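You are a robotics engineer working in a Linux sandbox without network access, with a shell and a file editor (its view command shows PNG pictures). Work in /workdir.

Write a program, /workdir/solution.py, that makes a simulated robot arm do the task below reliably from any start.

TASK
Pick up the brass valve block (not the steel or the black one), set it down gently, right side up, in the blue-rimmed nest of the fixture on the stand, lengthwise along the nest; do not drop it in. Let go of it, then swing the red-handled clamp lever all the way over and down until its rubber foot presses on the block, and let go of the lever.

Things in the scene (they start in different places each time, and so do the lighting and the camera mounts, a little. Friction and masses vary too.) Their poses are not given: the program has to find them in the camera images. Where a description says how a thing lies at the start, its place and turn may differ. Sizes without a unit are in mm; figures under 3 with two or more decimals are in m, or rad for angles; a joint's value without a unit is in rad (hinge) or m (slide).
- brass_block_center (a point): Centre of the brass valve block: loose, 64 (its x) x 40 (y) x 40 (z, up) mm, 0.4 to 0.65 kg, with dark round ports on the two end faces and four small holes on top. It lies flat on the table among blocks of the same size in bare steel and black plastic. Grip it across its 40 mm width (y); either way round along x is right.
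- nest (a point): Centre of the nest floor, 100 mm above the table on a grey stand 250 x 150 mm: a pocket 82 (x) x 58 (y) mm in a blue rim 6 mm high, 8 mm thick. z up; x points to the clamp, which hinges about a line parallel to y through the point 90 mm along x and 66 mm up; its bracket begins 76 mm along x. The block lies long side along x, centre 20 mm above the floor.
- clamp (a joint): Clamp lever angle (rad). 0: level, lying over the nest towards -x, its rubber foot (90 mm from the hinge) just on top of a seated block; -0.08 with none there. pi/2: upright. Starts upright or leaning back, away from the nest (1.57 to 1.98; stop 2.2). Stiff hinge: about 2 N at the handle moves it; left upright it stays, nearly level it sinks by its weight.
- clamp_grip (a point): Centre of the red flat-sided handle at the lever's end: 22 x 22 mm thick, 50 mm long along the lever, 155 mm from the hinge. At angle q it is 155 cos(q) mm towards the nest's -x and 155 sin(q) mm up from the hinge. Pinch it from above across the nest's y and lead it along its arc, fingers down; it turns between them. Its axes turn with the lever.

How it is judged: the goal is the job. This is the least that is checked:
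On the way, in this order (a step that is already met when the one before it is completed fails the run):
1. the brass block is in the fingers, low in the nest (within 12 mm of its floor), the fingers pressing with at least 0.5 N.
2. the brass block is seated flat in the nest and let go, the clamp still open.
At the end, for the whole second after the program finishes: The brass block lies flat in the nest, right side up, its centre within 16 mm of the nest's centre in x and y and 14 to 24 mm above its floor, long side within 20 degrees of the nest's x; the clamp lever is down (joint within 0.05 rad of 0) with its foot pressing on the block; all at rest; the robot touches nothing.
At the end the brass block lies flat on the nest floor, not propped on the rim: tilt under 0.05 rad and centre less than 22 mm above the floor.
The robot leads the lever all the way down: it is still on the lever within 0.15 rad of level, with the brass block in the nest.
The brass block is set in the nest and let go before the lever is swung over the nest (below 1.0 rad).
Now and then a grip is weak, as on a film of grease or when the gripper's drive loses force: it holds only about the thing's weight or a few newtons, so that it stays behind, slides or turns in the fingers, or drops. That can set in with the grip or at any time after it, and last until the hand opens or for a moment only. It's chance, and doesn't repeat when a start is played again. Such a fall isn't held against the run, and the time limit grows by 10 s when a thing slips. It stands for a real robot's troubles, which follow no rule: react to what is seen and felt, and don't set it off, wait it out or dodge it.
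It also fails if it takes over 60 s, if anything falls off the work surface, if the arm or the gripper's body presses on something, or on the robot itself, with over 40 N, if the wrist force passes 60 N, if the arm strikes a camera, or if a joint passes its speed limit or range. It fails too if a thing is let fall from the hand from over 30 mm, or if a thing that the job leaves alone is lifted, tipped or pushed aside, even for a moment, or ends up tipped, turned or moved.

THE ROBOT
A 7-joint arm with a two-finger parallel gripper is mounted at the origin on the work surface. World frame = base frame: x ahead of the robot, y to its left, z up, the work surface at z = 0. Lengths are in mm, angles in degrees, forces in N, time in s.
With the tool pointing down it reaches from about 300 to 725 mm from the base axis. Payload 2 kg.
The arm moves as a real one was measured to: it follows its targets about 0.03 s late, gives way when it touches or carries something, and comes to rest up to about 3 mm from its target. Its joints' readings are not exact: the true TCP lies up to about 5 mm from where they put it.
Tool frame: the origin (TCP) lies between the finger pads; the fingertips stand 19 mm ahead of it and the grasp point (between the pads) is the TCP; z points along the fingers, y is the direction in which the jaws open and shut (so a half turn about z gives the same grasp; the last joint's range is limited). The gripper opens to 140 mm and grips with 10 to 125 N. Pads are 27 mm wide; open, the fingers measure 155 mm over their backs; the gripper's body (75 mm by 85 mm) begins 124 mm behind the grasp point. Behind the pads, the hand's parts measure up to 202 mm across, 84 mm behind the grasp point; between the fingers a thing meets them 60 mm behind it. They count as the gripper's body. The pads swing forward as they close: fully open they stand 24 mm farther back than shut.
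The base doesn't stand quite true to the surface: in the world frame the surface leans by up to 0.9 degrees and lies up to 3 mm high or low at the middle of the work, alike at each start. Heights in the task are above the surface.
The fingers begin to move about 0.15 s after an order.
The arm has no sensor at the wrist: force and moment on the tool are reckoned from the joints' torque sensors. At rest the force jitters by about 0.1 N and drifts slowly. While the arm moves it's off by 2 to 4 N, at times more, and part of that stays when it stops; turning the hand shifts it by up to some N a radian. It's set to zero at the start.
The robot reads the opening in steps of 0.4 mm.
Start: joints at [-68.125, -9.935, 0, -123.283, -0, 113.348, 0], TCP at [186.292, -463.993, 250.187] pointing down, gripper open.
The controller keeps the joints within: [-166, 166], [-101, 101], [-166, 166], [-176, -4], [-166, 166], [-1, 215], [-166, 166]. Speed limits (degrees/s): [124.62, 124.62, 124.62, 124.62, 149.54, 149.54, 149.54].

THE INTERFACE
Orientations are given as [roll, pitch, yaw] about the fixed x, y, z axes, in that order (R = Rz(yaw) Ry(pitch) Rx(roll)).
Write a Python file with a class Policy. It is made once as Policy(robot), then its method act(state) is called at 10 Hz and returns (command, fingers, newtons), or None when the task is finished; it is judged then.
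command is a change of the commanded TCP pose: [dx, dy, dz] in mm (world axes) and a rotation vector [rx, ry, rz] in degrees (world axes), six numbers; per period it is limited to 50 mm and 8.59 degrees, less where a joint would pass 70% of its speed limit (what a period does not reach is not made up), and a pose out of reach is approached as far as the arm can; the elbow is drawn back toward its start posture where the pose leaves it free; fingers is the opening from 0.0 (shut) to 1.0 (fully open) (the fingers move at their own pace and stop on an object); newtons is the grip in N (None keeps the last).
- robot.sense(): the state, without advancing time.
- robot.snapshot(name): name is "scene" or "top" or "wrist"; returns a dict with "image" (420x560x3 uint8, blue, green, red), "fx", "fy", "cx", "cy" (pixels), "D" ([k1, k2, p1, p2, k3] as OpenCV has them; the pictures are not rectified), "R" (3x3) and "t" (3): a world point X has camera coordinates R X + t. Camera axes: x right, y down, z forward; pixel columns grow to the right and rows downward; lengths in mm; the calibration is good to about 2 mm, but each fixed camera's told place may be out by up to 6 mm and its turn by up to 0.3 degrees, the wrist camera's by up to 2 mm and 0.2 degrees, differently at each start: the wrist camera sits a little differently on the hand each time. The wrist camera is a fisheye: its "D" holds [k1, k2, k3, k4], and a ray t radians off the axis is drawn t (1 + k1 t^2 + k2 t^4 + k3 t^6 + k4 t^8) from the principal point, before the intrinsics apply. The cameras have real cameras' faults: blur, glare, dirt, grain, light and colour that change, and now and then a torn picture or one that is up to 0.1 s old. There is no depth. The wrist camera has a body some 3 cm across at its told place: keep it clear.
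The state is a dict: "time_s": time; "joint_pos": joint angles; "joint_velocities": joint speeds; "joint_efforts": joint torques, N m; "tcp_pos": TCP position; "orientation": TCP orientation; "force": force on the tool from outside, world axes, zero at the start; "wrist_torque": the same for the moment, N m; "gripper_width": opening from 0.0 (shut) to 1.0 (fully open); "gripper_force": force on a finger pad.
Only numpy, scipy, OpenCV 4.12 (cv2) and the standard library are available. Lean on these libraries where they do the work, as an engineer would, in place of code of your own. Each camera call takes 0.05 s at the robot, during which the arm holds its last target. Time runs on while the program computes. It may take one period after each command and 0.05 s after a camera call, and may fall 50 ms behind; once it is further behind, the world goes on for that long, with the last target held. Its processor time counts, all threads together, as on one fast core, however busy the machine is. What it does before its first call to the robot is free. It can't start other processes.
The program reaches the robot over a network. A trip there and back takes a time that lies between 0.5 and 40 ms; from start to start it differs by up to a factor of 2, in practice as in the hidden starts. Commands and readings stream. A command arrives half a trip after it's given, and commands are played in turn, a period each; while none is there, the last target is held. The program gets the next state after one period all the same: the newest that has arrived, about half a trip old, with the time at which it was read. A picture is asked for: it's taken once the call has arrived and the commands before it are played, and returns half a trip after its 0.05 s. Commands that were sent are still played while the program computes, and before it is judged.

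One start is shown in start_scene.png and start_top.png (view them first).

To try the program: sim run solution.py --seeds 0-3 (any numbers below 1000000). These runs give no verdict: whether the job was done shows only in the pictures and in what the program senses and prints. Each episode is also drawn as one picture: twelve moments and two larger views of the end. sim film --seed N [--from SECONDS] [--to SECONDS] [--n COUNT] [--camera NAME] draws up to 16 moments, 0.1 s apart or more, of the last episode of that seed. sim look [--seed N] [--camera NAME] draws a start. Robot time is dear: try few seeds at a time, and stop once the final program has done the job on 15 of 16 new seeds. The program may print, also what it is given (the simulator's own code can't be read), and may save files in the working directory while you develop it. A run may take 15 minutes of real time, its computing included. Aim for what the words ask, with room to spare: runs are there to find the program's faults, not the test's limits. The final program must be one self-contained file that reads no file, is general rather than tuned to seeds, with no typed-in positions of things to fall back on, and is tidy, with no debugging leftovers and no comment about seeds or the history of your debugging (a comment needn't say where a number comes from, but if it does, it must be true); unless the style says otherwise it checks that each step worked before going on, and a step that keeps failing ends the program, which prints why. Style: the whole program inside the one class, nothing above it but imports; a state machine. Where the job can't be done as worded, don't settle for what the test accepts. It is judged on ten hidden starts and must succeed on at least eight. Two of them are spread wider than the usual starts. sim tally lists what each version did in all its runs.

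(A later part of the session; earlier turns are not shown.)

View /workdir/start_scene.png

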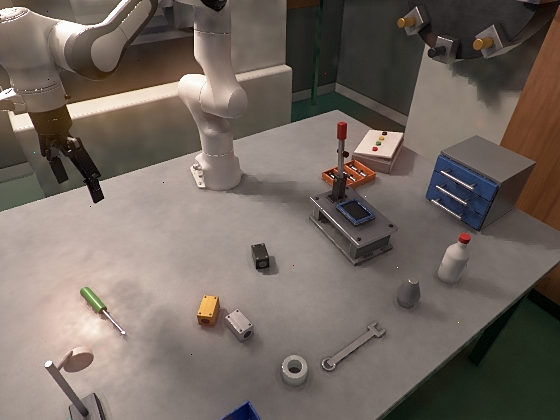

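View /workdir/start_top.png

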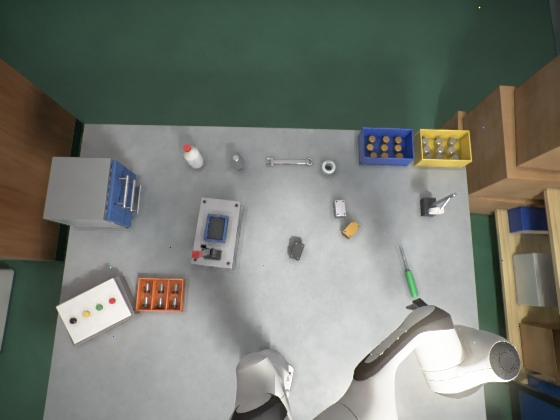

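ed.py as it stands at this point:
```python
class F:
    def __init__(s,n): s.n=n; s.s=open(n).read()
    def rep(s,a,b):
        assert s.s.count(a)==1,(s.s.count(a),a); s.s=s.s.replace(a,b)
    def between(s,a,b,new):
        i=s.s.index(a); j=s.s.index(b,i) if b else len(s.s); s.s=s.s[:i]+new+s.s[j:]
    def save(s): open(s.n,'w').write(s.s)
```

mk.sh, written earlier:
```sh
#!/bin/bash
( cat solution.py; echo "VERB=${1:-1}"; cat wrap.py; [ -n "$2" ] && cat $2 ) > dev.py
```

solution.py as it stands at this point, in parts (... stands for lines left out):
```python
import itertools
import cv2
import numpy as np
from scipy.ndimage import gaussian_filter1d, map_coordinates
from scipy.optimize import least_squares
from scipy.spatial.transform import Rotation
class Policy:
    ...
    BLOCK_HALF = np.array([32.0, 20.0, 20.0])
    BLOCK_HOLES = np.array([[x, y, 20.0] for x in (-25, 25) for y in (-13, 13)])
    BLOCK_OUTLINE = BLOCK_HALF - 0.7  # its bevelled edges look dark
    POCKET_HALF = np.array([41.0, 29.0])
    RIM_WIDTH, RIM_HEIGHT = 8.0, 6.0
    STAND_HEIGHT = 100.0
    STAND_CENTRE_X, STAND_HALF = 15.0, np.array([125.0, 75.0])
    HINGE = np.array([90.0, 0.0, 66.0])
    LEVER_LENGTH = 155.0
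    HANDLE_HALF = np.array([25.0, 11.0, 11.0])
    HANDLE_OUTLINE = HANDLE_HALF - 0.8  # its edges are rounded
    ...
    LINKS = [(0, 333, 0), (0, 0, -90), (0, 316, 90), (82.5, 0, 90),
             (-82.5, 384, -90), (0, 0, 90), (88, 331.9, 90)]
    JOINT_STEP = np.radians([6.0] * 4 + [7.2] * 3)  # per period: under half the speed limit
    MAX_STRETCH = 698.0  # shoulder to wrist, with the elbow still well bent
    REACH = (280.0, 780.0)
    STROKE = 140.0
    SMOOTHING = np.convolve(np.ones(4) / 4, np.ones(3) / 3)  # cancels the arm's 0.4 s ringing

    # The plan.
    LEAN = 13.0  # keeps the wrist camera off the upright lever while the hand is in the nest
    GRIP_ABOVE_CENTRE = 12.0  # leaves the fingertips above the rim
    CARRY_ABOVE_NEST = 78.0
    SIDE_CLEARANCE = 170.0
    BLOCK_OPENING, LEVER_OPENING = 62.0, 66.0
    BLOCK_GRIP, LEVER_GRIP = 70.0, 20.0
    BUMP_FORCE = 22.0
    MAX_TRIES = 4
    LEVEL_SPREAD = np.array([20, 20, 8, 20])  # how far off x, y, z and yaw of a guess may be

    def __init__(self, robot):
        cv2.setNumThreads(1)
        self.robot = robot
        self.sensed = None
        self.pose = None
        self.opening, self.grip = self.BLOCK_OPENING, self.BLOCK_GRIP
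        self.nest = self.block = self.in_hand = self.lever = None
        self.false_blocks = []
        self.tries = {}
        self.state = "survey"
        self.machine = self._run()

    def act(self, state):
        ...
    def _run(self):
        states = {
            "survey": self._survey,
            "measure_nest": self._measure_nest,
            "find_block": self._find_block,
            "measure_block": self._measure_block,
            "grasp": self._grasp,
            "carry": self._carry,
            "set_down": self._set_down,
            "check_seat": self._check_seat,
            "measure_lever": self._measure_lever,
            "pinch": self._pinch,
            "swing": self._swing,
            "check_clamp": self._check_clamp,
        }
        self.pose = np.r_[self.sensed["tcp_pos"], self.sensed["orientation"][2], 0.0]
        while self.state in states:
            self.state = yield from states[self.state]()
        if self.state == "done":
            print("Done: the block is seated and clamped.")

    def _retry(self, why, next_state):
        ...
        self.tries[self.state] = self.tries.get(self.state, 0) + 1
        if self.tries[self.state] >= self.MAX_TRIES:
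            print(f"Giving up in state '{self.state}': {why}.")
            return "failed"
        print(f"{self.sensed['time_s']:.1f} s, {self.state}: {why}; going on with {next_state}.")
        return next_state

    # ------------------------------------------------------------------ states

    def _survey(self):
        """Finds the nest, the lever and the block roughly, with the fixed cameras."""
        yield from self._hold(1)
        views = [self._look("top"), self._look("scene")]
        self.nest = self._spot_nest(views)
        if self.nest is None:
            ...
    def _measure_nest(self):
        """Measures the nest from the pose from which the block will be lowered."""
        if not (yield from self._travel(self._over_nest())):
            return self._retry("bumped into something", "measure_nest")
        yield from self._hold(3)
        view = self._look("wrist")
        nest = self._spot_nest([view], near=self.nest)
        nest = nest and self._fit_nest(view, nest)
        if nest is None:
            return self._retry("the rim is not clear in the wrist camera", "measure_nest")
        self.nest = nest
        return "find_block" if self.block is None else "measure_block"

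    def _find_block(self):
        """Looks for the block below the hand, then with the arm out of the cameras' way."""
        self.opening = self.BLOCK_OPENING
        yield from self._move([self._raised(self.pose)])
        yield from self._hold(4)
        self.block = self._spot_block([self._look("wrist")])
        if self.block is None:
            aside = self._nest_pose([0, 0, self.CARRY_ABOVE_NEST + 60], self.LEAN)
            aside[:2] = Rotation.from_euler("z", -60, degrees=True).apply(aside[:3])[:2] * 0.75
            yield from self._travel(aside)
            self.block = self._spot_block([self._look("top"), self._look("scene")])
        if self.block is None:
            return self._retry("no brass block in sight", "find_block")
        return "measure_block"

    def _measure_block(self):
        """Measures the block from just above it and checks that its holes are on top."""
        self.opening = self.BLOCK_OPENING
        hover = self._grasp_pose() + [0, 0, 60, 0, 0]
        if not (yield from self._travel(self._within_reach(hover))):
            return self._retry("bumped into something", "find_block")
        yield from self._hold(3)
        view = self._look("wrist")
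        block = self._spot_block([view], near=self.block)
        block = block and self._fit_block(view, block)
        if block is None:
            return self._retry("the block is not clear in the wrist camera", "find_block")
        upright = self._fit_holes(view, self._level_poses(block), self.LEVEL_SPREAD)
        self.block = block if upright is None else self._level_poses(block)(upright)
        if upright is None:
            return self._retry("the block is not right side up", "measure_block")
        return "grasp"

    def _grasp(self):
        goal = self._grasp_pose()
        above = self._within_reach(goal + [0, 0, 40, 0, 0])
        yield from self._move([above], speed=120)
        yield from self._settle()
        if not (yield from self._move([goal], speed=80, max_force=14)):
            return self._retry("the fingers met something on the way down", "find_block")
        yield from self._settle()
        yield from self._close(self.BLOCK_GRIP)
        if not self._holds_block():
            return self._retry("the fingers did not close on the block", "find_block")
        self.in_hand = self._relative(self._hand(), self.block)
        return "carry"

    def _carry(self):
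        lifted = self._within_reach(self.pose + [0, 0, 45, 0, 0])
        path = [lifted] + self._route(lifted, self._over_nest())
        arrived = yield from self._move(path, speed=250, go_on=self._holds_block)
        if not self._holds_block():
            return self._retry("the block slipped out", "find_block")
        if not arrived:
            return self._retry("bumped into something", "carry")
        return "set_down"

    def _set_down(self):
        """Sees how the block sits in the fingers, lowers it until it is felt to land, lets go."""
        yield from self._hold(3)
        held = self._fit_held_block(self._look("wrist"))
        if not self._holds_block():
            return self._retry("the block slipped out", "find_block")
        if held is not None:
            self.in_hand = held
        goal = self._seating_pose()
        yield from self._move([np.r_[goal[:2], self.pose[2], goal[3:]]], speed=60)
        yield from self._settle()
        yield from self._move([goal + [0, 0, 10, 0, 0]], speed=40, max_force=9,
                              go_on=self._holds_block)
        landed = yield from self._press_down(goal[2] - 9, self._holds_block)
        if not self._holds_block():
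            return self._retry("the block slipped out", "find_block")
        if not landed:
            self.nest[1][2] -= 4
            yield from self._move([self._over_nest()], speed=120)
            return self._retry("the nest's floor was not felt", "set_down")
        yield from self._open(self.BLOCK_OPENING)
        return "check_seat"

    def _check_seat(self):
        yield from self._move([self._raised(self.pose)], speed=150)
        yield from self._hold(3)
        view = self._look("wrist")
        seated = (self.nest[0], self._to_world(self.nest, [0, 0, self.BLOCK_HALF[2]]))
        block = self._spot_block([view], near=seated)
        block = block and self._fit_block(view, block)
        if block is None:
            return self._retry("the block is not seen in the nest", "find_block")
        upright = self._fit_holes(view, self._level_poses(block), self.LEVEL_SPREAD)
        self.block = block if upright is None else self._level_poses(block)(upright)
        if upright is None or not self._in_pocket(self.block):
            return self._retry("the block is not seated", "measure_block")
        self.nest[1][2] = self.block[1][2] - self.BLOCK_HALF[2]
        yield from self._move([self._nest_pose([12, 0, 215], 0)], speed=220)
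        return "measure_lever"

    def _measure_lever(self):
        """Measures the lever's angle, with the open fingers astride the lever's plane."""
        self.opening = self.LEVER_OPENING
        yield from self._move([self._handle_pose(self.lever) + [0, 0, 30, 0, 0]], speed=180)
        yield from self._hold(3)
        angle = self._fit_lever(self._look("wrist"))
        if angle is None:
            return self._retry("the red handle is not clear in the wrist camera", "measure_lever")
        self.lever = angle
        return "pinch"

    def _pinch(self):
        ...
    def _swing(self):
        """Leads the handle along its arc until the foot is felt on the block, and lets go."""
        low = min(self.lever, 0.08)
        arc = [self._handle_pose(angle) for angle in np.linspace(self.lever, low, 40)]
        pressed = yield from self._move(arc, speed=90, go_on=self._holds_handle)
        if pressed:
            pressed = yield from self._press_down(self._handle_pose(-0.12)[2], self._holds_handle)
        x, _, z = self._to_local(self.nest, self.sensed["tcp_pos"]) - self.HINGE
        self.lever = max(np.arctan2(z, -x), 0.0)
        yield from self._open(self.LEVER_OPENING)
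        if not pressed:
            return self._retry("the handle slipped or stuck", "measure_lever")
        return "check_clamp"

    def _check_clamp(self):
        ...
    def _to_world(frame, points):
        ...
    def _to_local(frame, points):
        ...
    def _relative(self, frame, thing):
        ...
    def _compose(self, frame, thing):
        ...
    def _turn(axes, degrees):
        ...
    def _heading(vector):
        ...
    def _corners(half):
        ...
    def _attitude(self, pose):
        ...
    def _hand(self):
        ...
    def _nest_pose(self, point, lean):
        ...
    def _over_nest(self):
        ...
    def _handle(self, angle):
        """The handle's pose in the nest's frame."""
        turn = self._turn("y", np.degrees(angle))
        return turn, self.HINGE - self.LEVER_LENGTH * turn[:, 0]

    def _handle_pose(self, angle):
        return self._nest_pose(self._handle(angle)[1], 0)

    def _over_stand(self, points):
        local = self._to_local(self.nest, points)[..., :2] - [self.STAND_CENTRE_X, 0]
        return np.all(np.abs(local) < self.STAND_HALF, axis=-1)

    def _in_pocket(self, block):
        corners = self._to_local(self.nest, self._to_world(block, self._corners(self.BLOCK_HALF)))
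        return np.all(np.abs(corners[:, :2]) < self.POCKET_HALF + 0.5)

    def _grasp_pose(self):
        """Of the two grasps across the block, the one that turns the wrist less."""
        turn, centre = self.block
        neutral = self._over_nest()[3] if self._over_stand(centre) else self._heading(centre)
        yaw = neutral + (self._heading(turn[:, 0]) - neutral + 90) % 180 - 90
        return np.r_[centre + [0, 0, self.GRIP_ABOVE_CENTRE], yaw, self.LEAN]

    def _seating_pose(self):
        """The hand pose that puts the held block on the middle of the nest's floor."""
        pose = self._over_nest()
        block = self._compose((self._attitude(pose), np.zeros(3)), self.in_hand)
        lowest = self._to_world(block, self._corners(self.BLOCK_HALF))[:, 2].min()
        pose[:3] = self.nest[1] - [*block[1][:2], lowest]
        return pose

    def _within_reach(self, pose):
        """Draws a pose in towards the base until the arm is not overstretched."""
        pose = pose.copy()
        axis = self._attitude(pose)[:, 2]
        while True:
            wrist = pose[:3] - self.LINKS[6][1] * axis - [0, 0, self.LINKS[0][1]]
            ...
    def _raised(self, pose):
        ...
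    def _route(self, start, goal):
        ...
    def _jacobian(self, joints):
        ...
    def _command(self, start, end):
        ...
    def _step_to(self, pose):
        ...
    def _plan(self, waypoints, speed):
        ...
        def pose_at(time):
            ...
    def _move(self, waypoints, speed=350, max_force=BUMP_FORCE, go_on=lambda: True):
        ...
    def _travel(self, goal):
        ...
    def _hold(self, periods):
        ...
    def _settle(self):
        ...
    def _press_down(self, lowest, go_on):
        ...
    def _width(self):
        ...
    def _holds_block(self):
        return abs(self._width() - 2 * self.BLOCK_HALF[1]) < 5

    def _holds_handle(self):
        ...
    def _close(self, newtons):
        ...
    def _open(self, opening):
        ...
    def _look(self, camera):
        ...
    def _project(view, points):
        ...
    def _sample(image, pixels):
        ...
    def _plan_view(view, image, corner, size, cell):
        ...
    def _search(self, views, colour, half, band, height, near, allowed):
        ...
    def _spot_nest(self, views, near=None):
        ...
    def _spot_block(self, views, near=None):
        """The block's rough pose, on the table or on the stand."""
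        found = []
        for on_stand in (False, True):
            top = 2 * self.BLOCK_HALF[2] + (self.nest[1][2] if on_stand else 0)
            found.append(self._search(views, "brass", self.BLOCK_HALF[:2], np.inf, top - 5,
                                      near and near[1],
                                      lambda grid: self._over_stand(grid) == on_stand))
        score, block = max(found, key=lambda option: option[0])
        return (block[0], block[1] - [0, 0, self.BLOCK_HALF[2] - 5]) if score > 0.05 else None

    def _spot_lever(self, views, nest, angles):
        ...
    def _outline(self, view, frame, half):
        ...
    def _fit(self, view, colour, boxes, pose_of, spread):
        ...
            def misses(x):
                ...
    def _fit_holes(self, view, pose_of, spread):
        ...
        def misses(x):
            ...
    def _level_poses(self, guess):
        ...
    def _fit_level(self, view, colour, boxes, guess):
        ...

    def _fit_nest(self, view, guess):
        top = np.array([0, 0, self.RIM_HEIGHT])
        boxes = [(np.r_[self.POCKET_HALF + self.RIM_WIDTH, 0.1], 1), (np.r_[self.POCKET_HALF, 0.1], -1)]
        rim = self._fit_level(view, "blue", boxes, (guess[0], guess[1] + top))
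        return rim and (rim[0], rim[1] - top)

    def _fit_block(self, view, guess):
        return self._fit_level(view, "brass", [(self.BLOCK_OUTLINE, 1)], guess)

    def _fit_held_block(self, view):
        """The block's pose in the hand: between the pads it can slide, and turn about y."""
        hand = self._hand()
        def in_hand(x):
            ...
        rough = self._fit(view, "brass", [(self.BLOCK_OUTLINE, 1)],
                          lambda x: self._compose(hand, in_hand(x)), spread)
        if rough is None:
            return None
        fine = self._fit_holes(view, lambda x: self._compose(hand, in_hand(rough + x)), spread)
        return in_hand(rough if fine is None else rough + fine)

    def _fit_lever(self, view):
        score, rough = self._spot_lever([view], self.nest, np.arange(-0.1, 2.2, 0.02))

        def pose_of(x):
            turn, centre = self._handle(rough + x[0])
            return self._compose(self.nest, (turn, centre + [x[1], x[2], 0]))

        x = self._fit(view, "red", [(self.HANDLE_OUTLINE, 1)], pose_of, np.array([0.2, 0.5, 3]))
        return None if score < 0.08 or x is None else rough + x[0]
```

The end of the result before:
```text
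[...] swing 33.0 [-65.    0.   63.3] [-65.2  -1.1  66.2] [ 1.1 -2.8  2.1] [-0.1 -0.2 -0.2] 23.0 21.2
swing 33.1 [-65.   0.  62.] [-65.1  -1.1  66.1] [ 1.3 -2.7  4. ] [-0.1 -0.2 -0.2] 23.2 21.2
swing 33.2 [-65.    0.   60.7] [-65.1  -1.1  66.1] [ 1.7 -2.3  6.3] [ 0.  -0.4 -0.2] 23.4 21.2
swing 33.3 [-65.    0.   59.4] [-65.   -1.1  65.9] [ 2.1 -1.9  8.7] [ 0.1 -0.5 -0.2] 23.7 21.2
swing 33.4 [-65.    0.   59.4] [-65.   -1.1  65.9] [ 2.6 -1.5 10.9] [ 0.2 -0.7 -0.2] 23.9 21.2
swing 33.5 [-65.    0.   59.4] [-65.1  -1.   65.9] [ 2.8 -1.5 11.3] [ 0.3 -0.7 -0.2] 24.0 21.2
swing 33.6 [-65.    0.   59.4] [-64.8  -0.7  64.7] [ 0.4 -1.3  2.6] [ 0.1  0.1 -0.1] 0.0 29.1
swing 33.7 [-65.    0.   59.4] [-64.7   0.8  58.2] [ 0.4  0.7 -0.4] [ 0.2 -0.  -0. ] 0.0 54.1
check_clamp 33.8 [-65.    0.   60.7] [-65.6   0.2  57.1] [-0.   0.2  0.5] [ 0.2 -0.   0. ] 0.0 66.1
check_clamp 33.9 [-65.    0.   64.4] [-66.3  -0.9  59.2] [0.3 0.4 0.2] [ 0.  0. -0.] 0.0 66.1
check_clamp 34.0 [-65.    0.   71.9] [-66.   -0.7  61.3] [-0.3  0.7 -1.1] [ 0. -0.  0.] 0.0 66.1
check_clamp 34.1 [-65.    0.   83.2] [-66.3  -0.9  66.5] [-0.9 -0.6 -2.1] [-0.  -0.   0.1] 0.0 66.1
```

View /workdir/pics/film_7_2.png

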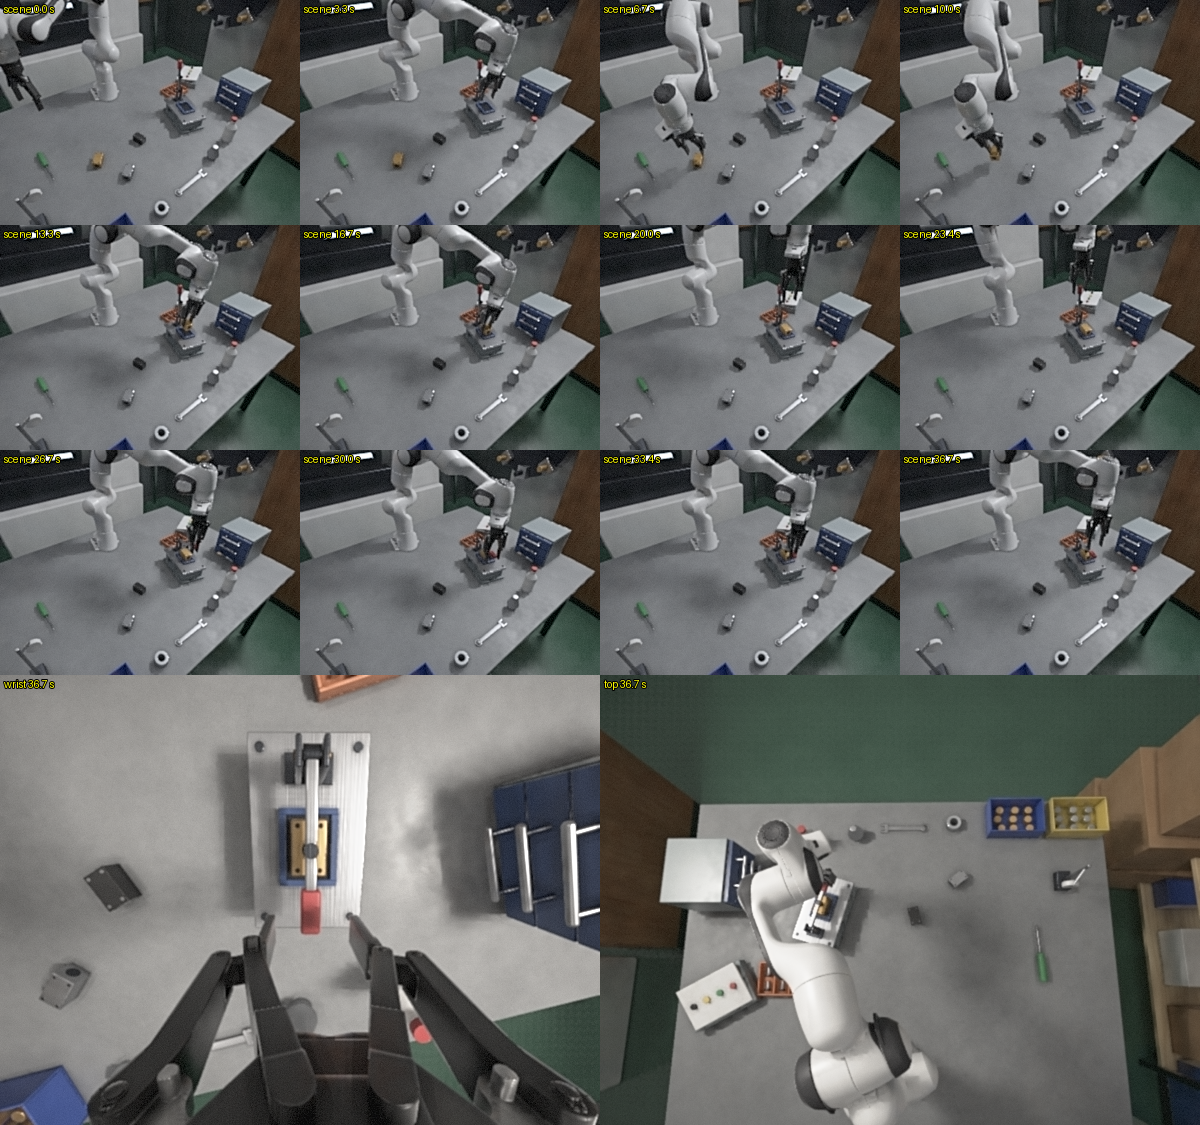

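```bash
cd /workdir; python3 - <<'E'
from ed import F
f=F('solution.py')
f.between('''        low = min(self.lever, 0.08)''','''        x, _, z = self._to_local''','''        start = self.lever
        arc = [self._lead_pose(start, angle) for angle in np.linspace(start, min(start, 0.08), 40)]
        pressed = yield from self._move(arc, speed=90, go_on=self._holds_handle)
        if pressed:
            lowest = self._lead_pose(start, -0.14)[2]
            pressed = yield from self._press_down(lowest, self._holds_handle)
''')
f.rep('''    def _over_stand(''','''    def _lead_pose(self, start, angle):
        """The hand pose that brings the lever to angle, if its handle was pinched at start."""
        rise = np.array([0, 0, self.PIVOT_ABOVE_TCP * np.sin(start)])
        pivot = self._to_local(self._handle(start), self._handle(start)[1] + rise)
        return self._nest_pose(self._to_world(self._handle(angle), pivot) - rise, 0)

    def _over_stand(''')
f.rep('''    CARRY_ABOVE_NEST =''','''    PIVOT_ABOVE_TCP = 11.0  # where a handle that was pinched upright turns between the pads
    CARRY_ABOVE_NEST =''')
f.save()
E
./mk.sh; sim run dev.py --seeds 4-9 | cut -c1-190
```

```text
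seed 4: ran (31.1 s, 0.15 s of it while the program computed)
  peaks (forces smoothed over 0.04 s; joint_speed as a share of its limit): {'wrist_N': 9.64, 'joint_speed': 0.38}
  printed:
    0.0 -> survey tcp [ 186.  -463.4  249.4] nest None block None q None w 139.9
    0.1 -> measure_nest tcp [ 186.  -463.4  249.4] nest [536. 116. 100. 160.] block [ 556. -116.   20.   30.] q 1.8 w 139.9
         fit blue [0.49, 0.27, -6.17, 3.22]
    3.4 -> measure_block tcp [536.8 114.9 176.9] nest [536.5 116.3  93.8 163.2] block [ 556. -116.   20.   30.] q 1.8 w 62.0
         fit brass [0.35, 1.03, -4.54, 2.22]
         holes [0.11, 0.15, 1.16, -0.02]
    5.9 -> grasp tcp [ 556.2 -117.4   91.6] nest [536.5 116.3  93.8 163.2] block [ 558.5 -116.8   16.6   32.2] q 1.8 w 62.0
    9.3 -> carry tcp [ 559.  -116.2   29.3] nest [536.5 116.3  93.8 163.2] block [ 558.5 -116.8   16.6   32.2] q 1.8 w 37.4
    11.9 -> set_down tcp [536.4 115.6 167.3] nest [536.5 116.3  93.8 163.2] block [ 558.5 -116.8   16.6   32.2] q 1.8 w 37.4
         fit brass [-1.92, 1.11, -9.31, 12.48]
         holes [2.88, -0.58, 10.01, -12.56]
    16.5 -> check_seat tcp [536.8 117.5 127.1] nest [536.5 116.3  93.8 163.2] block [ 558.5 -116.8   16.6   32.2] q 1.8 w 62.0
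         fit brass [-0.95, 0.08, 2.91, 3.28]
         holes [0.61, -0.15, -2.38, -0.08]
    19.0 -> measure_lever tcp [526.  121.2 313. ] nest [536.5 116.3  94.4 163.2] block [536.1 116.2 114.4 163.2] q 1.8 w 62.0
         fit red [0.01, -0.06, -0.63]
    20.5 -> pinch tcp [417.8 153.6 345. ] nest [536.5 116.3  94.4 163.2] block [536.1 116.2 114.4 163.2] q 1.772 w 66.1
    22.7 -> swing tcp [421.2 152.8 311.9] nest [536.5 116.3  94.4 163.2] block [536.1 116.2 114.4 163.2] q 1.772 w 21.5
    28.2 -> check_clamp tcp [608.8  94.7 141. ] nest [536.5 116.3  94.4 163.2] block [536.1 116.2 114.4 163.2] q 0.0 w 66.1
         fit red [-0.04, -0.13, -0.56]
    Done: the block is seated and clamped.
    29.6 -> done tcp [599.9  97.9 229.5] nest [536.5 116.3  94.4 163.2] block [536.1 116.2 114.4 163.2] q 0.002 w 66.1
    /workdir/data/r_2188233.pkl
seed 5: ran (32.35 s, 0.15 s of it while the program computed)
  peaks (forces smoothed over 0.04 s; joint_speed as a share of its limit): {'wrist_N': 10.33, 'joint_speed': 0.38}
  printed:
    0.0 -> survey tcp [ 186.  -463.4  249.3] nest None block None q None w 139.9
    0.1 -> measure_nest tcp [ 186.  -463.4  249.4] nest [604. 140. 100. 170.] block [ 388. -196.   20.   70.] q 1.66 w 139.9
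         fit blue [0.37, -0.67, -5.65, 1.12]
    3.6 -> measure_block tcp [604.7 138.8 176.9] nest [602.4 145.3  94.4 171.1] block [ 388. -196.   20.   70.] q 1.66 w 62.0
         fit brass [0.81, 0.69, -3.85, 2.04]
         holes [-0.05, 0.05, 1.98, 0.14]
    7.0 -> grasp tcp [ 387.6 -196.9   91.8] nest [602.4 145.3  94.4 171.1] block [ 390.8 -191.3   18.1   72.2] q 1.66 w 62.0
    9.9 -> carry tcp [ 391.  -192.4   31.6] nest [602.4 145.3  94.4 171.1] block [ 390.8 -191.3   18.1   72.2] q 1.66 w 37.0
    13.3 -> set_down tcp [602.4 144.1 168.4] nest [602.4 145.3  94.4 171.1] block [ 390.8 -191.3   18.1   72.2] q 1.66 w 37.0
         fit brass [-0.77, -0.2, -0.02, 1.09]
         holes [0.37, -0.29, 0.05, -2.16]
    17.9 -> check_seat tcp [603.6 145.4 127.9] nest [602.4 145.3  94.4 171.1] block [ 390.8 -191.3   18.1   72.2] q 1.66 w 62.0
         fit brass [-0.09, -0.44, 0.53, 0.85]
         holes [0.29, -0.13, 0.31, 0.21]
    20.5 -> measure_lever tcp [590.6 148.4 314.2] nest [602.4 145.3  95.2 171.1] block [602.6 144.8 115.2 171.1] q 1.66 w 62.0
         fit red [0.01, -0.19, -0.48]
    21.9 -> pinch tcp [500.9 161.7 349.3] nest [602.4 145.3  95.2 171.1] block [602.6 144.8 115.2 171.1] q 1.666 w 66.1
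    24.2 -> swing tcp [498.6 162.3 315.5] nest [602.4 145.3  95.2 171.1] block [602.6 144.8 115.2 171.1] q 1.666 w 21.5
    29.5 -> check_clamp tcp [676.4 133.8 142.6] nest [602.4 145.3  95.2 171.1] block [602.6 144.8 115.2 171.1] q 0.0 w 66.1
         fit red [-0.03, -0.4, -1.06]
    Done: the block is seated and clamped.
    30.9 -> done tcp [666.7 135.8 230.7] nest [602.4 145.3  95.2 171.1] block [602.6 144.8 115.2 171.1] q -0.009 w 66.1
    /workdir/data/r_2188244.pkl
seed 6: ran (31.79 s, 0.15 s of it while the program computed)
  peaks (forces smoothed over 0.04 s; joint_speed as a share of its limit): {'wrist_N': 10.77, 'joint_speed': 0.42}
  printed:
    0.0 -> survey tcp [ 186.  -463.4  249.4] nest None block None q None w 139.9
    0.1 -> measure_nest tcp [ 186.  -463.4  249.4] nest [600. 244. 100. 170.] block [ 460. -316.   20.  150.] q 1.64 w 139.9
         fit blue [0.71, -0.18, -5.27, 4.54]
    3.8 -> measure_block tcp [600.7 242.8 176.9] nest [598.7 249.8  94.7 174.5] block [ 460. -316.   20.  150.] q 1.64 w 62.0
         fit brass [0.28, 0.37, -2.72, 1.46]
         holes [0.05, -0.18, 3.28, 0.53]
    6.7 -> grasp tcp [ 460.1 -316.3   91.5] nest [598.7 249.8  94.7 174.5] block [ 460.3 -309.8   20.6  152. ] q 1.64 w 62.0
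    9.6 -> carry tcp [ 461.2 -310.2   33.7] nest [598.7 249.8  94.7 174.5] block [ 460.3 -309.8   20.6  152. ] q 1.64 w 37.0
    13.0 -> set_down tcp [599.  248.4 168.8] nest [598.7 249.8  94.7 174.5] block [ 460.3 -309.8   20.6  152. ] q 1.64 w 37.0
         fit brass [-0.38, 0.64, -0.18, -1.53]
         holes [0.47, -0.61, -0.74, 0.45]
    17.4 -> check_seat tcp [598.7 249.9 128.8] nest [598.7 249.8  94.7 174.5] block [ 460.3 -309.8   20.6  152. ] q 1.64 w 62.0
         fit brass [-0.67, -0.86, 2.71, 4.37]
         holes [0.47, 0.03, -0.46, 0.31]
    20.0 -> measure_lever tcp [586.1 252.  316.5] nest [598.7 249.8  97.  174.5] block [598.5 249.  117.  174.7] q 1.64 w 62.0
         fit red [-0.0, -0.24, -0.02]
    21.4 -> pinch tcp [499.1 259.7 351.8] nest [598.7 249.8  97.  174.5] block [598.5 249.  117.  174.7] q 1.619 w 66.1
    23.6 -> swing tcp [501.6 259.9 317.7] nest [598.7 249.8  97.  174.5] block [598.5 249.  117.  174.7] q 1.619 w 21.5
    28.9 -> check_clamp tcp [673.9 243.2 143.2] nest [598.7 249.8  97.  174.5] block [598.5 249.  117.  174.7] q 0.0 w 66.1
         fit red [-0.03, -0.07, -1.0]
    Done: the block is seated and clamped.
    30.3 -> done tcp [664.1 244.4 232.3] nest [598.7 249.8  97.  174.5] block [598.5 249.  117.  174.7] q -0.009 w 66.1
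    /workdir/data/r_2188245.pkl
seed 7: ran (31.97 s, 0.15 s of it while the program computed)
  peaks (forces smoothed over 0.04 s; joint_speed as a share of its limit): {'wrist_N': 12.31, 'joint_speed': 0.49}
  printed:
    0.0 -> survey tcp [ 186.  -463.4  249.3] nest None block None q None w 139.9
    0.1 -> measure_nest tcp [ 186.  -463.4  249.4] nest [596. 128. 100. 170.] block [ 544. -256.   20.   30.] q 1.9 w 139.9
         fit blue [0.98, -0.44, -6.1, -1.24]
    3.6 -> measure_block tcp [596.8 126.9 177.1] nest [597.  131.6  93.9 168.8] block [ 544. -256.   20.   30.] q 1.9 w 62.0
         fit brass [0.96, 0.96, -5.16, -0.8]
         holes [-0.68, -0.68, 4.42, 0.15]
    6.1 -> grasp tcp [ 544.2 -257.5   92. ] nest [597.  131.6  93.9 168.8] block [ 544.3 -251.7   19.3   29.3] q 1.9 w 62.0
    9.5 -> carry tcp [ 544.8 -251.1   31.9] nest [597.  131.6  93.9 168.8] block [ 544.3 -251.7   19.3   29.3] q 1.9 w 37.0
    12.2 -> set_down tcp [597.1 131.2 167.9] nest [597.  131.6  93.9 168.8] block [ 544.3 -251.7   19.3   29.3] q 1.9 w 37.0
         fit brass [2.1, 0.53, 3.08, 2.72]
         holes [-1.71, 0.43, -3.04, -2.69]
    16.5 -> check_seat tcp [597.5 132.9 128.4] nest [597.  131.6  93.9 168.8] block [ 544.3 -251.7   19.3   29.3] q 1.9 w 62.0
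         fit brass [-0.01, -0.15, 1.62, -1.25]
         holes [-0.23, 0.0, 1.37, 0.1]
    19.1 -> measure_lever tcp [586.  135.4 315.3] nest [597.  131.6  96.9 168.8] block [596.7 131.4 116.9 168.8] q 1.9 w 62.0
         fit red [0.0, 0.1, -0.32]
    20.7 -> pinch tcp [460.6 159.4 342.8] nest [597.  131.6  96.9 168.8] block [596.7 131.4 116.9 168.8] q 1.945 w 66.1
    23.0 -> swing tcp [453.  161.6 307.1] nest [597.  131.6  96.9 168.8] block [596.7 131.4 116.9 168.8] q 1.945 w 21.5
    29.0 -> check_clamp tcp [669.6 116.9 139.7] nest [597.  131.6  96.9 168.8] block [596.7 131.4 116.9 168.8] q 0.0 w 66.1
         fit red [-0.07, -2.37, -1.53]
    Done: the block is seated and clamped.
    30.5 -> done tcp [661.1 118.9 232.3] nest [597.  131.6  96.9 168.8] block [596.7 131.4 116.9 168.8] q -0.031 w 66.1
    /workdir/data/r_2188236.pkl
seed 8: ran (31.63 s, 0.12 s of it while the program computed)
  peaks (forces smoothed over 0.04 s; joint_speed as a share of its limit): {'wrist_N': 10.87, 'joint_speed': 0.48}
  printed:
    0.0 -> survey tcp [ 186.  -463.4  249.4] nest None block None q None w 139.9
    0.1 -> measure_nest tcp [ 186.  -463.4  249.3] nest [ 616.  124.  100. -170.] block [ 428. -252.   20.  120.] q 1.74 w 139.9
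         fit blue [0.37, 0.05, -6.45, 1.01]
    3.8 -> measure_block tcp [616.4 122.8 177.6] nest [ 612.4  130.    93.5 -169. ] block [ 428. -252.   20.  120.] q 1.74 w 62.0
         fit brass [-0.36, -0.19, -3.15, 2.82]
         holes [0.13, 0.25, 2.71, 0.53]
    6.7 -> grasp tcp [ 427.9 -252.5   91.6] nest [ 612.4  130.    93.5 -169. ] block [ 425.8 -245.9   19.6  123.3] q 1.74 w 62.0
    9.6 -> carry tcp [ 426.5 -246.5   33. ] nest [ 612.4  130.    93.5 -169. ] block [ 425.8 -245.9   19.6  123.3] q 1.74 w 37.0
    12.6 -> set_down tcp [612.8 128.9 168.5] nest [ 612.4  130.    93.5 -169. ] block [ 425.8 -245.9   19.6  123.3] q 1.74 w 36.7
         fit brass [0.29, 2.1, 3.03, -4.01]
         holes [1.54, -1.1, 1.17, 2.46]
    16.9 -> check_seat tcp [611.6 131.1 133.7] nest [ 612.4  130.    93.5 -169. ] block [ 425.8 -245.9   19.6  123.3] q 1.74 w 62.0
         fit brass [0.09, -0.07, 1.82, 0.51]
         holes [0.31, 0.11, 0.94, 0.22]
    19.4 -> measure_lever tcp [600.5 127.5 314.6] nest [ 612.4  130.    96.3 -169. ] block [612.8 130.1 116.3  10.7] q 1.74 w 62.0
         fit red [0.01, -0.04, 0.45]
    20.9 -> pinch tcp [499.  107.6 348. ] nest [ 612.4  130.    96.3 -169. ] block [612.8 130.1 116.3  10.7] q 1.73 w 66.1
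    23.0 -> swing tcp [499.8 109.5 315.3] nest [ 612.4  130.    96.3 -169. ] block [612.8 130.1 116.3  10.7] q 1.73 w 21.5
    28.6 -> check_clamp tcp [686.7 144.6 140.2] nest [ 612.4  130.    96.3 -169. ] block [612.8 130.1 116.3  10.7] q 0.0 w 66.1
         fit red [-0.02, -0.36, -1.29]
    Done: the block is seated and clamped.
    30.1 -> done tcp [677.2 142.8 231.6] nest [ 612.4  130.    96.3 -169. ] block [612.8 130.1 116.3  10.7] q -0.004 w 66.1
    /workdir/data/r_2188576.pkl
seed 9: ran (32.85 s, 0.14 s of it while the program computed)
  peaks (forces smoothed over 0.04 s; joint_speed as a share of its limit): {'wrist_N': 14.67, 'joint_speed': 0.54}
  printed:
    0.0 -> survey tcp [ 186.1 -463.4  249.4] nest None block None q None w 139.9
    0.1 -> measure_nest tcp [ 186.  -463.4  249.4] nest [ 644.  228.  100. -170.] block [496. -12.  20.  80.] q 1.86 w 139.9
         fit blue [0.44, 0.0, -5.03, 0.91]
    4.1 -> measure_block tcp [644.7 227.  176.9] nest [ 640.4  230.    95.  -169.1] block [496. -12.  20.  80.] q 1.86 w 62.0
         fit brass [-1.02, -1.04, -2.81, -0.42]
         holes [0.11, 0.03, 0.22, 0.31]
    7.1 -> grasp tcp [496.6 -12.6  91.9] nest [ 640.4  230.    95.  -169.1] block [491.1 -15.   17.4  79.9] q 1.86 w 62.0
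    10.5 -> carry tcp [491.6 -14.6  29.9] nest [ 640.4  230.    95.  -169.1] block [491.1 -15.   17.4  79.9] q 1.86 w 37.0
    13.5 -> set_down tcp [640.9 229.  168.7] nest [ 640.4  230.    95.  -169.1] block [491.1 -15.   17.4  79.9] q 1.86 w 37.0
         fit brass [1.84, -0.03, 3.69, -0.53]
         holes [-1.06, 0.49, -3.71, -0.01]
    17.5 -> check_seat tcp [639.6 230.3 126.7] nest [ 640.4  230.    95.  -169.1] block [491.1 -15.   17.4  79.9] q 1.86 w 62.0
         fit brass [-0.75, 0.64, -0.37, 0.21]
         holes [0.07, -0.27, 1.08, 0.58]
    20.1 -> measure_lever tcp [628.1 229.  314.1] nest [ 640.4  230.    95.7 -169.1] block [639.8 230.4 115.7  10.8] q 1.86 w 62.0
         fit red [-0.0, 0.0, -0.51]
    21.6 -> pinch tcp [508.5 204.5 343.5] nest [ 640.4  230.    95.7 -169.1] block [639.8 230.4 115.7  10.8] q 1.857 w 66.1
    23.8 -> swing tcp [509.1 205.1 310.6] nest [ 640.4  230.    95.7 -169.1] block [639.8 230.4 115.7  10.8] q 1.857 w 21.5
    29.9 -> check_clamp tcp [714.1 244.4 134.9] nest [ 640.4  230.    95.7 -169.1] block [639.8 230.4 115.7  10.8] q 0.0 w 66.1
         fit red [-0.03, -0.06, -1.01]
    Done: the block is seated and clamped.
    31.4 -> done tcp [704.2 242.3 231.8] nest [ 640.4  230.    95.7 -169.1] block [639.8 230.4 115.7  10.8] q -0.007 w 66.1
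    /workdir/data/r_2188571.pkl
seed 4 drawn, picture: /workdir/pics/film_13_4.png
seed 5 drawn, picture: /workdir/pics/film_13_5.png
seed 6 drawn, picture: /workdir/pics/film_13_6.png
seed 7 drawn, picture: /workdir/pics/film_13_7.png
seed 8 drawn, picture: /workdir/pics/film_13_8.png
seed 9 drawn, picture: /workdir/pics/film_13_9.png
6 run
```

```bash
cd /workdir; python3 - <<'E'
from ed import F
f=F('solution.py')
f.rep('''    BLOCK_OPENING, LEVER_OPENING = 62.0, 66.0
''','''    NEST_OPENING, BLOCK_OPENING, LEVER_OPENING = 76.0, 60.0, 66.0
''')
f.rep('''        self.pose = None
        self.opening, self.grip = self.BLOCK_OPENING, self.BLOCK_GRIP
''','''        self.pose = self.home = None  # where the hand is meant to be, and where it started
        self.opening, self.grip = self.NEST_OPENING, self.BLOCK_GRIP
''')
f.rep('''        self.false_blocks = []
''','''        self.known_upright = True
''')
f.rep('''            "find_block": self._find_block,
''','''            "find_block": self._find_block,
            "search_block": self._search_block,
''')
f.rep("self.pose = np.r_[self.sensed[\"tcp_pos\"]","self.pose = self.home = np.r_[self.sensed[\"tcp_pos\"]")
f.rep('''    # ------------------------------------------------------------------ states
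''','''    def _lost_block(self):
        self.known_upright = False
        return self._retry("the block slipped out", "find_block")

    def _fresh_viewpoint(self):
        """A shift of the hand that moves glare and dirt off the thing when a look is repeated."""
        shift = [(0, 0), (-25, 0), (0, 20), (0, -20)][self.tries.get(self.state, 0) % 4]
        return np.r_[self.nest[0][:2, :2] @ shift, 0, 0, 0]

    # ------------------------------------------------------------------ states
''')
f.rep("self._travel(self._over_nest())):","self._travel(self._over_nest() + self._fresh_viewpoint())):")
f.rep('''return "find_block" if self.block is None''','''return "search_block" if self.block is None''')
f.between("    def _find_block(","    def _grasp(",'''    def _find_block(self):
        """Opens the hand, rises and looks for the block below."""
        yield from self._open(self.NEST_OPENING if self._width() > 50 else self.BLOCK_OPENING)
        yield from self._move([self._raised(self.pose)], speed=200)
        yield from self._hold(3)
        self.block = self._spot_block([self._look("wrist")])
        return "search_block" if self.block is None else "measure_block"

    def _search_block(self):
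        """Takes the arm out of the fixed cameras' way and looks for the block everywhere."""
        yield from self._travel(self.home)
        self.block = self._spot_block([self._look("top"), self._look("scene")])
        if self.block is None:
            return self._retry("no brass block in sight", "search_block")
        return "measure_block"

    def _measure_block(self):
        """Measures the block from just above it and checks that it is right side up."""
        self.opening = self.BLOCK_OPENING
        hover = self._grasp_pose() + [0, 0, 60, 0, 0] + self._fresh_viewpoint()
        if not (yield from self._travel(self._within_reach(hover))):
            return self._retry("bumped into something", "find_block")
        yield from self._hold(3)
        view = self._look("wrist")
        rough = self._spot_block([view], near=self.block)
        if rough is None:
            return self._retry("the block is not where it was thought to be", "search_block")
        self.block = rough
        if not self._refine_block(view):
            return self._retry("the block is not seen to lie right side up", "measure_block")
        return "grasp"

''')
f.rep('''        if not self._holds_block():
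            return self._retry("the fingers did not''','''        if abs(self._width() - 2 * self.BLOCK_HALF[1]) > 7:
            return self._retry("the fingers did not''')
f.s=f.s.replace('''            return self._retry("the block slipped out", "find_block")
        if''','''            return self._lost_block()
        if''')
f.between('''        block = self._spot_block([view], near=seated)''','''        self.nest[1][2] = self.block''','''        self.block = self._spot_block([view], near=seated)
        if self.block is None:
            self.known_upright = False
            return self._retry("the block is not in the nest", "find_block")
        if not (self._refine_block(view) and self._in_pocket(self.block)):
            return self._retry("the block is not seated", "measure_block")
''')
f.between('''        start = self.lever
''','''        pressed = yield from self._move(arc''','''        start = self.lever
        top = max(start, 0.3)  # a lever that sank by itself is taken up and led down
        angles = np.r_[np.linspace(start, top, 5), np.linspace(top, 0.08, 40)]
        arc = [self._lead_pose(start, angle) for angle in angles]
''')
f.rep('''        yield from self._move([self._handle_pose(self.lever) + [0, 0, 30, 0, 0]], speed=180)
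''','''        above = [0, 0, 30 + 12 * self.tries.get(self.state, 0), 0, 0]
        yield from self._move([self._handle_pose(self.lever) + above], speed=180)
''')
f.between("    def _grasp_pose(","    def _seating_pose",'''    def _grasp_pose(self):
        """The easier of the two grasps across the block, with the wrist clear of the lever."""
        turn, centre = self.block
        bearing = self._heading(centre)
        handle = self._handle_pose(self.lever)[:2]
        options = []
        for direction in (turn[:, 0], -turn[:, 0]):
            twist = (self._heading(direction) - bearing + 180) % 360 - 180
            pose = np.r_[centre + [0, 0, self.GRIP_ABOVE_CENTRE], bearing + twist, self.LEAN]
            crowding = max(0, 140 - np.linalg.norm(centre[:2] + 110 * direction[:2] - handle))
            overreach = np.linalg.norm(self._within_reach(pose) - pose)
            cost = abs(twist) + 2 * crowding + 5 * overreach
            options.append((abs(twist) > self.MAX_TWIST, cost, pose))
        return min(options, key=lambda option: option[:2])[2]

''')
f.rep('''    REACH = ''','''    MAX_TWIST = 145.0  # of the hand against the arm: inside the last joint's range
    REACH = ''')
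f.rep("        return abs(self._width() - 2 * self.BLOCK_HALF[1]) < 5\n","        return self._width() > self.BLOCK_HALF[1]\n")
f.between("    def _fit_block(","    def _fit_lever(",'''    def _refine_block(self, view):
        """Refines the block's pose by its outline and its holes. True if it is right side up."""
        outlined = self._fit_level(view, "brass", [(self.BLOCK_OUTLINE, 1)], self.block)
        self.block = outlined or self.block
        x = self._fit_holes(view, self._level_poses(self.block), self.LEVEL_SPREAD)
        if x is None:
            return outlined is not None and self.known_upright
        self.block, self.known_upright = self._level_poses(self.block)(x), True
        return True

    def _fit_held_block(self, view):
        """The block's pose in the hand: between the pads it can slide, and turn about y."""
        hand, spread = self._hand(), np.array([10, 2, 10, 10])

        def in_hand(x):
            return self._turn("y", x[3]) @ self.in_hand[0], self.in_hand[1] + x[:3]

        def pose_of(x):
            return self._compose(hand, in_hand(x))

        fine = self._fit_holes(view, pose_of, spread)
        if fine is not None:
            return in_hand(fine)
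        rough = self._fit(view, "brass", [(self.BLOCK_OUTLINE, 1)], pose_of, spread)
        if rough is None:
            return None
        fine = self._fit_holes(view, lambda x: pose_of(rough + x), spread)
        return None if fine is None else in_hand(rough + fine)

''')
f.rep("if score > 0.05 else","if score > 0.07 else")
f.save()
E
cat > inj.py <<'E'
Rec2=Policy
class Policy(Rec2):
    t0=None; done=False
    def act(s,st):
        r=super().act(st)
        if r is None: return r
        if not hasattr(s,'plan') and s.nest is not None:
            s.plan=PLANS[int(abs(s.nest[1][0]+s.nest[1][1])/4)%len(PLANS)] if len(PLANS)>1 else PLANS[0]
            print('INJECT',s.plan)
        if hasattr(s,'plan'):
            state,dt,w,dur=s.plan
            if s.t0 is None and s.state==state: s.t0=st['time_s']
            if s.t0 is not None and 0<st['time_s']-s.t0-dt<dur and s.opening==0: return r[0],w/140,r[2]
        return r
E
t(){ (echo "PLANS=[$2]"; cat inj.py) > i_$1.py; ./mk.sh 1 i_$1.py; cp dev.py dev_$1.py; sim run dev_$1.py --seeds $1 | cut -c1-190; }
t 11 "('carry',1.3,40.0,1.0)"; t 12 "('set_down',0.3,40.0,1.0)"; t 13 "('swing',2.0,30.0,0.5)"
```

```text
seed 11: ran (39.47 s, 0.24 s of it while the program computed)
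  peaks (forces smoothed over 0.04 s; joint_speed as a share of its limit): {'wrist_N': 12.07, 'joint_speed': 0.41}
  printed:
    0.0 -> survey tcp [ 186.  -463.4  249.3] nest None block None q None w 139.9
    0.1 -> measure_nest tcp [ 186.  -463.4  249.4] nest [592. 168. 100. 160.] block [ 616. -320.   20.   20.] q 1.92 w 139.9
    INJECT ('carry', 1.3, 40.0, 1.0)
         fit blue [0.36, 0.24, -5.71, 0.96]
    3.6 -> measure_block tcp [592.7 166.8 176.9] nest [598.4 174.2  94.3 161. ] block [ 616. -320.   20.   20.] q 1.92 w 76.0
         fit brass [1.21, 0.81, -5.26, -2.99]
         holes [-0.52, -0.29, 3.43, 0.03]
    6.3 -> grasp tcp [ 616.1 -321.3   91.8] nest [598.4 174.2  94.3 161. ] block [ 624.7 -313.5   18.2   17. ] q 1.92 w 60.1
    9.8 -> carry tcp [ 625.6 -313.2   31. ] nest [598.4 174.2  94.3 161. ] block [ 624.7 -313.5   18.2   17. ] q 1.92 w 37.4
    12.5 s, carry: the block slipped out; going on with find_block.
    12.5 -> find_block tcp [582.6 130.3 170.9] nest [598.4 174.2  94.3 161. ] block [ 624.7 -313.5   18.2   17. ] q 1.92 w 7.2
    13.2 -> measure_block tcp [586.6 135.9 171.6] nest [598.4 174.2  94.3 161. ] block [596. -76.  20. 170.] q 1.92 w 60.1
         fit brass [0.11, 0.17, -4.69, 3.86]
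         holes [0.07, -0.04, 1.5, -0.04]
    15.2 -> grasp tcp [596.3 -75.4  91.3] nest [598.4 174.2  94.3 161. ] block [598.2 -75.9  16.8 173.8] q 1.92 w 60.1
    18.0 -> carry tcp [599.1 -75.6  29.6] nest [598.4 174.2  94.3 161. ] block [598.2 -75.9  16.8 173.8] q 1.92 w 37.4
    20.2 -> set_down tcp [598.7 173.8 167.8] nest [598.4 174.2  94.3 161. ] block [598.2 -75.9  16.8 173.8] q 1.92 w 36.3
         holes [2.13, -0.53, 5.95, -1.0]
    24.2 -> check_seat tcp [598.  174.5 132.2] nest [598.4 174.2  94.3 161. ] block [598.2 -75.9  16.8 173.8] q 1.92 w 59.7
         fit brass [-0.35, -0.38, 0.54, 0.56]
         holes [0.4, 0.06, 0.15, 0.14]
    26.7 -> measure_lever tcp [587.5 179.9 313.8] nest [598.4 174.2  95.  161. ] block [598.4 173.9 115.  160.7] q 1.92 w 60.1
         fit red [-0.0, 0.0, 0.24]
    28.3 -> pinch tcp [464.1 221.8 340.5] nest [598.4 174.2  95.  161. ] block [598.4 173.9 115.  160.7] q 1.898 w 66.1
    30.5 -> swing tcp [466.3 220.1 307.5] nest [598.4 174.2  95.  161. ] block [598.4 173.9 115.  160.7] q 1.898 w 21.5
    36.5 -> check_clamp tcp [669.3 149.9 136.4] nest [598.4 174.2  95.  161. ] block [598.4 173.9 115.  160.7] q 0.0 w 66.1
         fit red [-0.04, -1.01, -0.46]
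    Done: the block is seated and clamped.
    38.0 -> done tcp [661.  153.  230.1] nest [598.4 174.2  95.  161. ] block [598.4 173.9 115.  160.7] q -0.016 w 66.1
    /workdir/data/r_2189915.pkl
seed 11 drawn, picture: /workdir/pics/film_14_11.png
1 run
seed 12: ran (45.68 s, 0.3 s of it while the program computed)
  peaks (forces smoothed over 0.04 s; joint_speed as a share of its limit): {'wrist_N': 11.04, 'joint_speed': 0.41}
  printed:
    0.0 -> survey tcp [ 186.  -463.4  249.3] nest None block None q None w 139.9
    0.1 -> measure_nest tcp [ 186.  -463.4  249.4] nest [588. 272. 100. 160.] block [ 504. -236.   20.  110.] q 1.88 w 139.9
    INJECT ('set_down', 0.3, 40.0, 1.0)
         fit blue [0.05, -0.35, -4.36, -2.8]
    3.9 -> measure_block tcp [588.6 271.1 177.3] nest [586.1 273.7  95.6 167.2] block [ 504. -236.   20.  110.] q 1.88 w 76.0
         fit brass [-1.13, 0.66, -2.07, 0.83]
         holes [-0.04, 0.17, 1.92, 0.3]
    6.7 -> grasp tcp [ 504.2 -236.    91.7] nest [586.1 273.7  95.6 167.2] block [ 502.8 -237.2   19.9  111.1] q 1.88 w 60.1
    9.6 -> carry tcp [ 503.7 -237.7   33.3] nest [586.1 273.7  95.6 167.2] block [ 502.8 -237.2   19.9  111.1] q 1.88 w 37.0
    10.1 s, carry: the block slipped out; going on with find_block.
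    10.1 -> find_block tcp [ 504.5 -238.7   86.1] nest [586.1 273.7  95.6 167.2] block [ 502.8 -237.2   19.9  111.1] q 1.88 w 0.8
    11.7 -> measure_block tcp [ 503.7 -237.6  173.1] nest [586.1 273.7  95.6 167.2] block [ 504. -236.   20.  110.] q 1.88 w 60.1
         fit brass [-1.01, 0.71, -1.86, 2.66]
         holes [-0.12, 0.26, 1.47, 0.05]
    13.0 -> grasp tcp [ 503.5 -237.    91.8] nest [586.1 273.7  95.6 167.2] block [ 504.9 -237.    19.6  112.7] q 1.88 w 60.1
    15.9 -> carry tcp [ 505.5 -237.9   33. ] nest [586.1 273.7  95.6 167.2] block [ 504.9 -237.    19.6  112.7] q 1.88 w 37.0
    19.1 -> set_down tcp [586.4 271.9 169.7] nest [586.1 273.7  95.6 167.2] block [ 504.9 -237.    19.6  112.7] q 1.88 w 37.0
         holes [-0.69, 0.71, -1.57, -1.91]
    20.9 s, set_down: the block slipped out; going on with find_block.
    20.9 -> find_block tcp [588.  274.5 173.4] nest [586.1 273.7  95.6 167.2] block [ 504.9 -237.    19.6  112.7] q 1.88 w 0.0
    21.6 -> measure_block tcp [588.2 274.6 173.1] nest [586.1 273.7  95.6 167.2] block [584.  280.  115.6 170. ] q 1.88 w 60.1
         fit brass [-1.15, -0.84, 1.06, -3.54]
         holes [0.46, 0.57, -0.56, 0.29]
    22.8 -> grasp tcp [584.6 280.1 187.4] nest [586.1 273.7  95.6 167.2] block [583.3 279.7 116.1 166.8] q 1.88 w 60.1
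    25.6 -> carry tcp [583.6 280.4 129.6] nest [586.1 273.7  95.6 167.2] block [583.3 279.7 116.1 166.8] q 1.88 w 37.0
    26.4 -> set_down tcp [585.7 273.7 170.4] nest [586.1 273.7  95.6 167.2] block [583.3 279.7 116.1 166.8] q 1.88 w 37.0
         holes [-0.53, 0.4, -0.66, -1.27]
    30.7 -> check_seat tcp [587.7 275.  131.8] nest [586.1 273.7  95.6 167.2] block [583.3 279.7 116.1 166.8] q 1.88 w 60.1
         fit brass [-0.17, -0.8, 1.3, -3.53]
         holes [0.46, 0.25, -0.08, 0.51]
    33.2 -> measure_lever tcp [575.  277.8 315.5] nest [586.1 273.7  96.9 167.2] block [586.3 273.1 116.9 167. ] q 1.88 w 60.1
         fit red [0.02, -0.09, -0.52]
    34.8 -> pinch tcp [452.9 304.1 344.2] nest [586.1 273.7  96.9 167.2] block [586.3 273.1 116.9 167. ] q 1.836 w 66.1
    37.0 -> swing tcp [458.9 304.7 312. ] nest [586.1 273.7  96.9 167.2] block [586.3 273.1 116.9 167. ] q 1.836 w 21.5
    42.7 -> check_clamp tcp [659.2 257.7 141.2] nest [586.1 273.7  96.9 167.2] block [586.3 273.1 116.9 167. ] q 0.0 w 66.1
         fit red [-0.01, -0.15, 0.02]
    Done: the block is seated and clamped.
    44.2 -> done tcp [650.2 259.7 232.1] nest [586.1 273.7  96.9 167.2] block [586.3 273.1 116.9 167. ] q -0.014 w 66.1
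    /workdir/data/r_2190447.pkl
seed 12 drawn, picture: /workdir/pics/film_15_12.png
1 run
seed 13: ran (35.38 s, 0.15 s of it while the program computed)
  peaks (forces smoothed over 0.04 s; joint_speed as a share of its limit): {'wrist_N': 9.43, 'joint_speed': 0.71}
  printed:
    0.0 -> survey tcp [ 186.  -463.4  249.4] nest None block None q None w 139.9
    0.1 -> measure_nest tcp [ 186.  -463.4  249.3] nest [652. 304. 100. 170.] block [488. -68.  20. 110.] q 1.86 w 139.9
    INJECT ('swing', 2.0, 30.0, 0.5)
         fit blue [-0.29, 0.42, -6.1, 0.27]
    4.2 -> measure_block tcp [652.1 302.4 178.2] nest [643.7 302.4  93.9 170.3] block [488. -68.  20. 110.] q 1.86 w 76.0
         fit brass [0.03, -0.83, -2.81, -4.59]
         holes [0.07, -0.12, 1.39, 0.25]
    7.1 -> grasp tcp [487.5 -69.1  91.7] nest [643.7 302.4  93.9 170.3] block [482.1 -66.9  18.6 105.7] q 1.86 w 60.1
    10.5 -> carry tcp [482.7 -67.3  31.5] nest [643.7 302.4  93.9 170.3] block [482.1 -66.9  18.6 105.7] q 1.86 w 37.0
    13.4 -> set_down tcp [645.1 301.9 166.7] nest [643.7 302.4  93.9 170.3] block [482.1 -66.9  18.6 105.7] q 1.86 w 37.0
         holes [0.23, -0.68, -0.31, -0.33]
    17.1 -> check_seat tcp [643.3 302.6 128.9] nest [643.7 302.4  93.9 170.3] block [482.1 -66.9  18.6 105.7] q 1.86 w 60.1
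         fit brass [0.71, 0.14, -2.82, -0.47]
         holes [-0.72, -0.33, 4.39, 0.58]
    19.7 -> measure_lever tcp [631.5 305.8 314.9] nest [643.7 302.4  95.5 170.3] block [643.7 302.2 115.5 170.1] q 1.86 w 60.1
         fit red [-0.0, -0.7, -1.13]
    21.2 -> pinch tcp [511.1 325.1 344.5] nest [643.7 302.4  95.5 170.3] block [643.7 302.2 115.5 170.1] q 1.819 w 66.1
    23.4 -> swing tcp [517.4 325.  311.5] nest [643.7 302.4  95.5 170.3] block [643.7 302.2 115.5 170.1] q 1.819 w 21.5
    26.1 s, swing: the handle slipped or stuck; going on with measure_lever.
    26.1 -> measure_lever tcp [680.7 296.4 256.3] nest [643.7 302.4  95.5 170.3] block [643.7 302.2 115.5 170.1] q 0.666 w 66.1
         fit red [-0.02, -0.23, -1.08]
    27.1 -> pinch tcp [675.3 297.7 286.9] nest [643.7 302.4  95.5 170.3] block [643.7 302.2 115.5 170.1] q 0.023 w 66.1
    29.8 -> swing tcp [707.3 292.3 165.4] nest [643.7 302.4  95.5 170.3] block [643.7 302.2 115.5 170.1] q 0.023 w 21.2
    32.6 -> check_clamp tcp [707.1 292.2 159.3] nest [643.7 302.4  95.5 170.3] block [643.7 302.2 115.5 170.1] q 0.025 w 66.1
         fit red [-0.01, -0.38, -0.98]
    Done: the block is seated and clamped.
    33.9 -> done tcp [707.9 292.3 231.3] nest [643.7 302.4  95.5 170.3] block [643.7 302.2 115.5 170.1] q -0.011 w 66.1
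    /workdir/data/r_2190797.pkl
seed 13 drawn, picture: /workdir/pics/film_16_13.png
1 run
```

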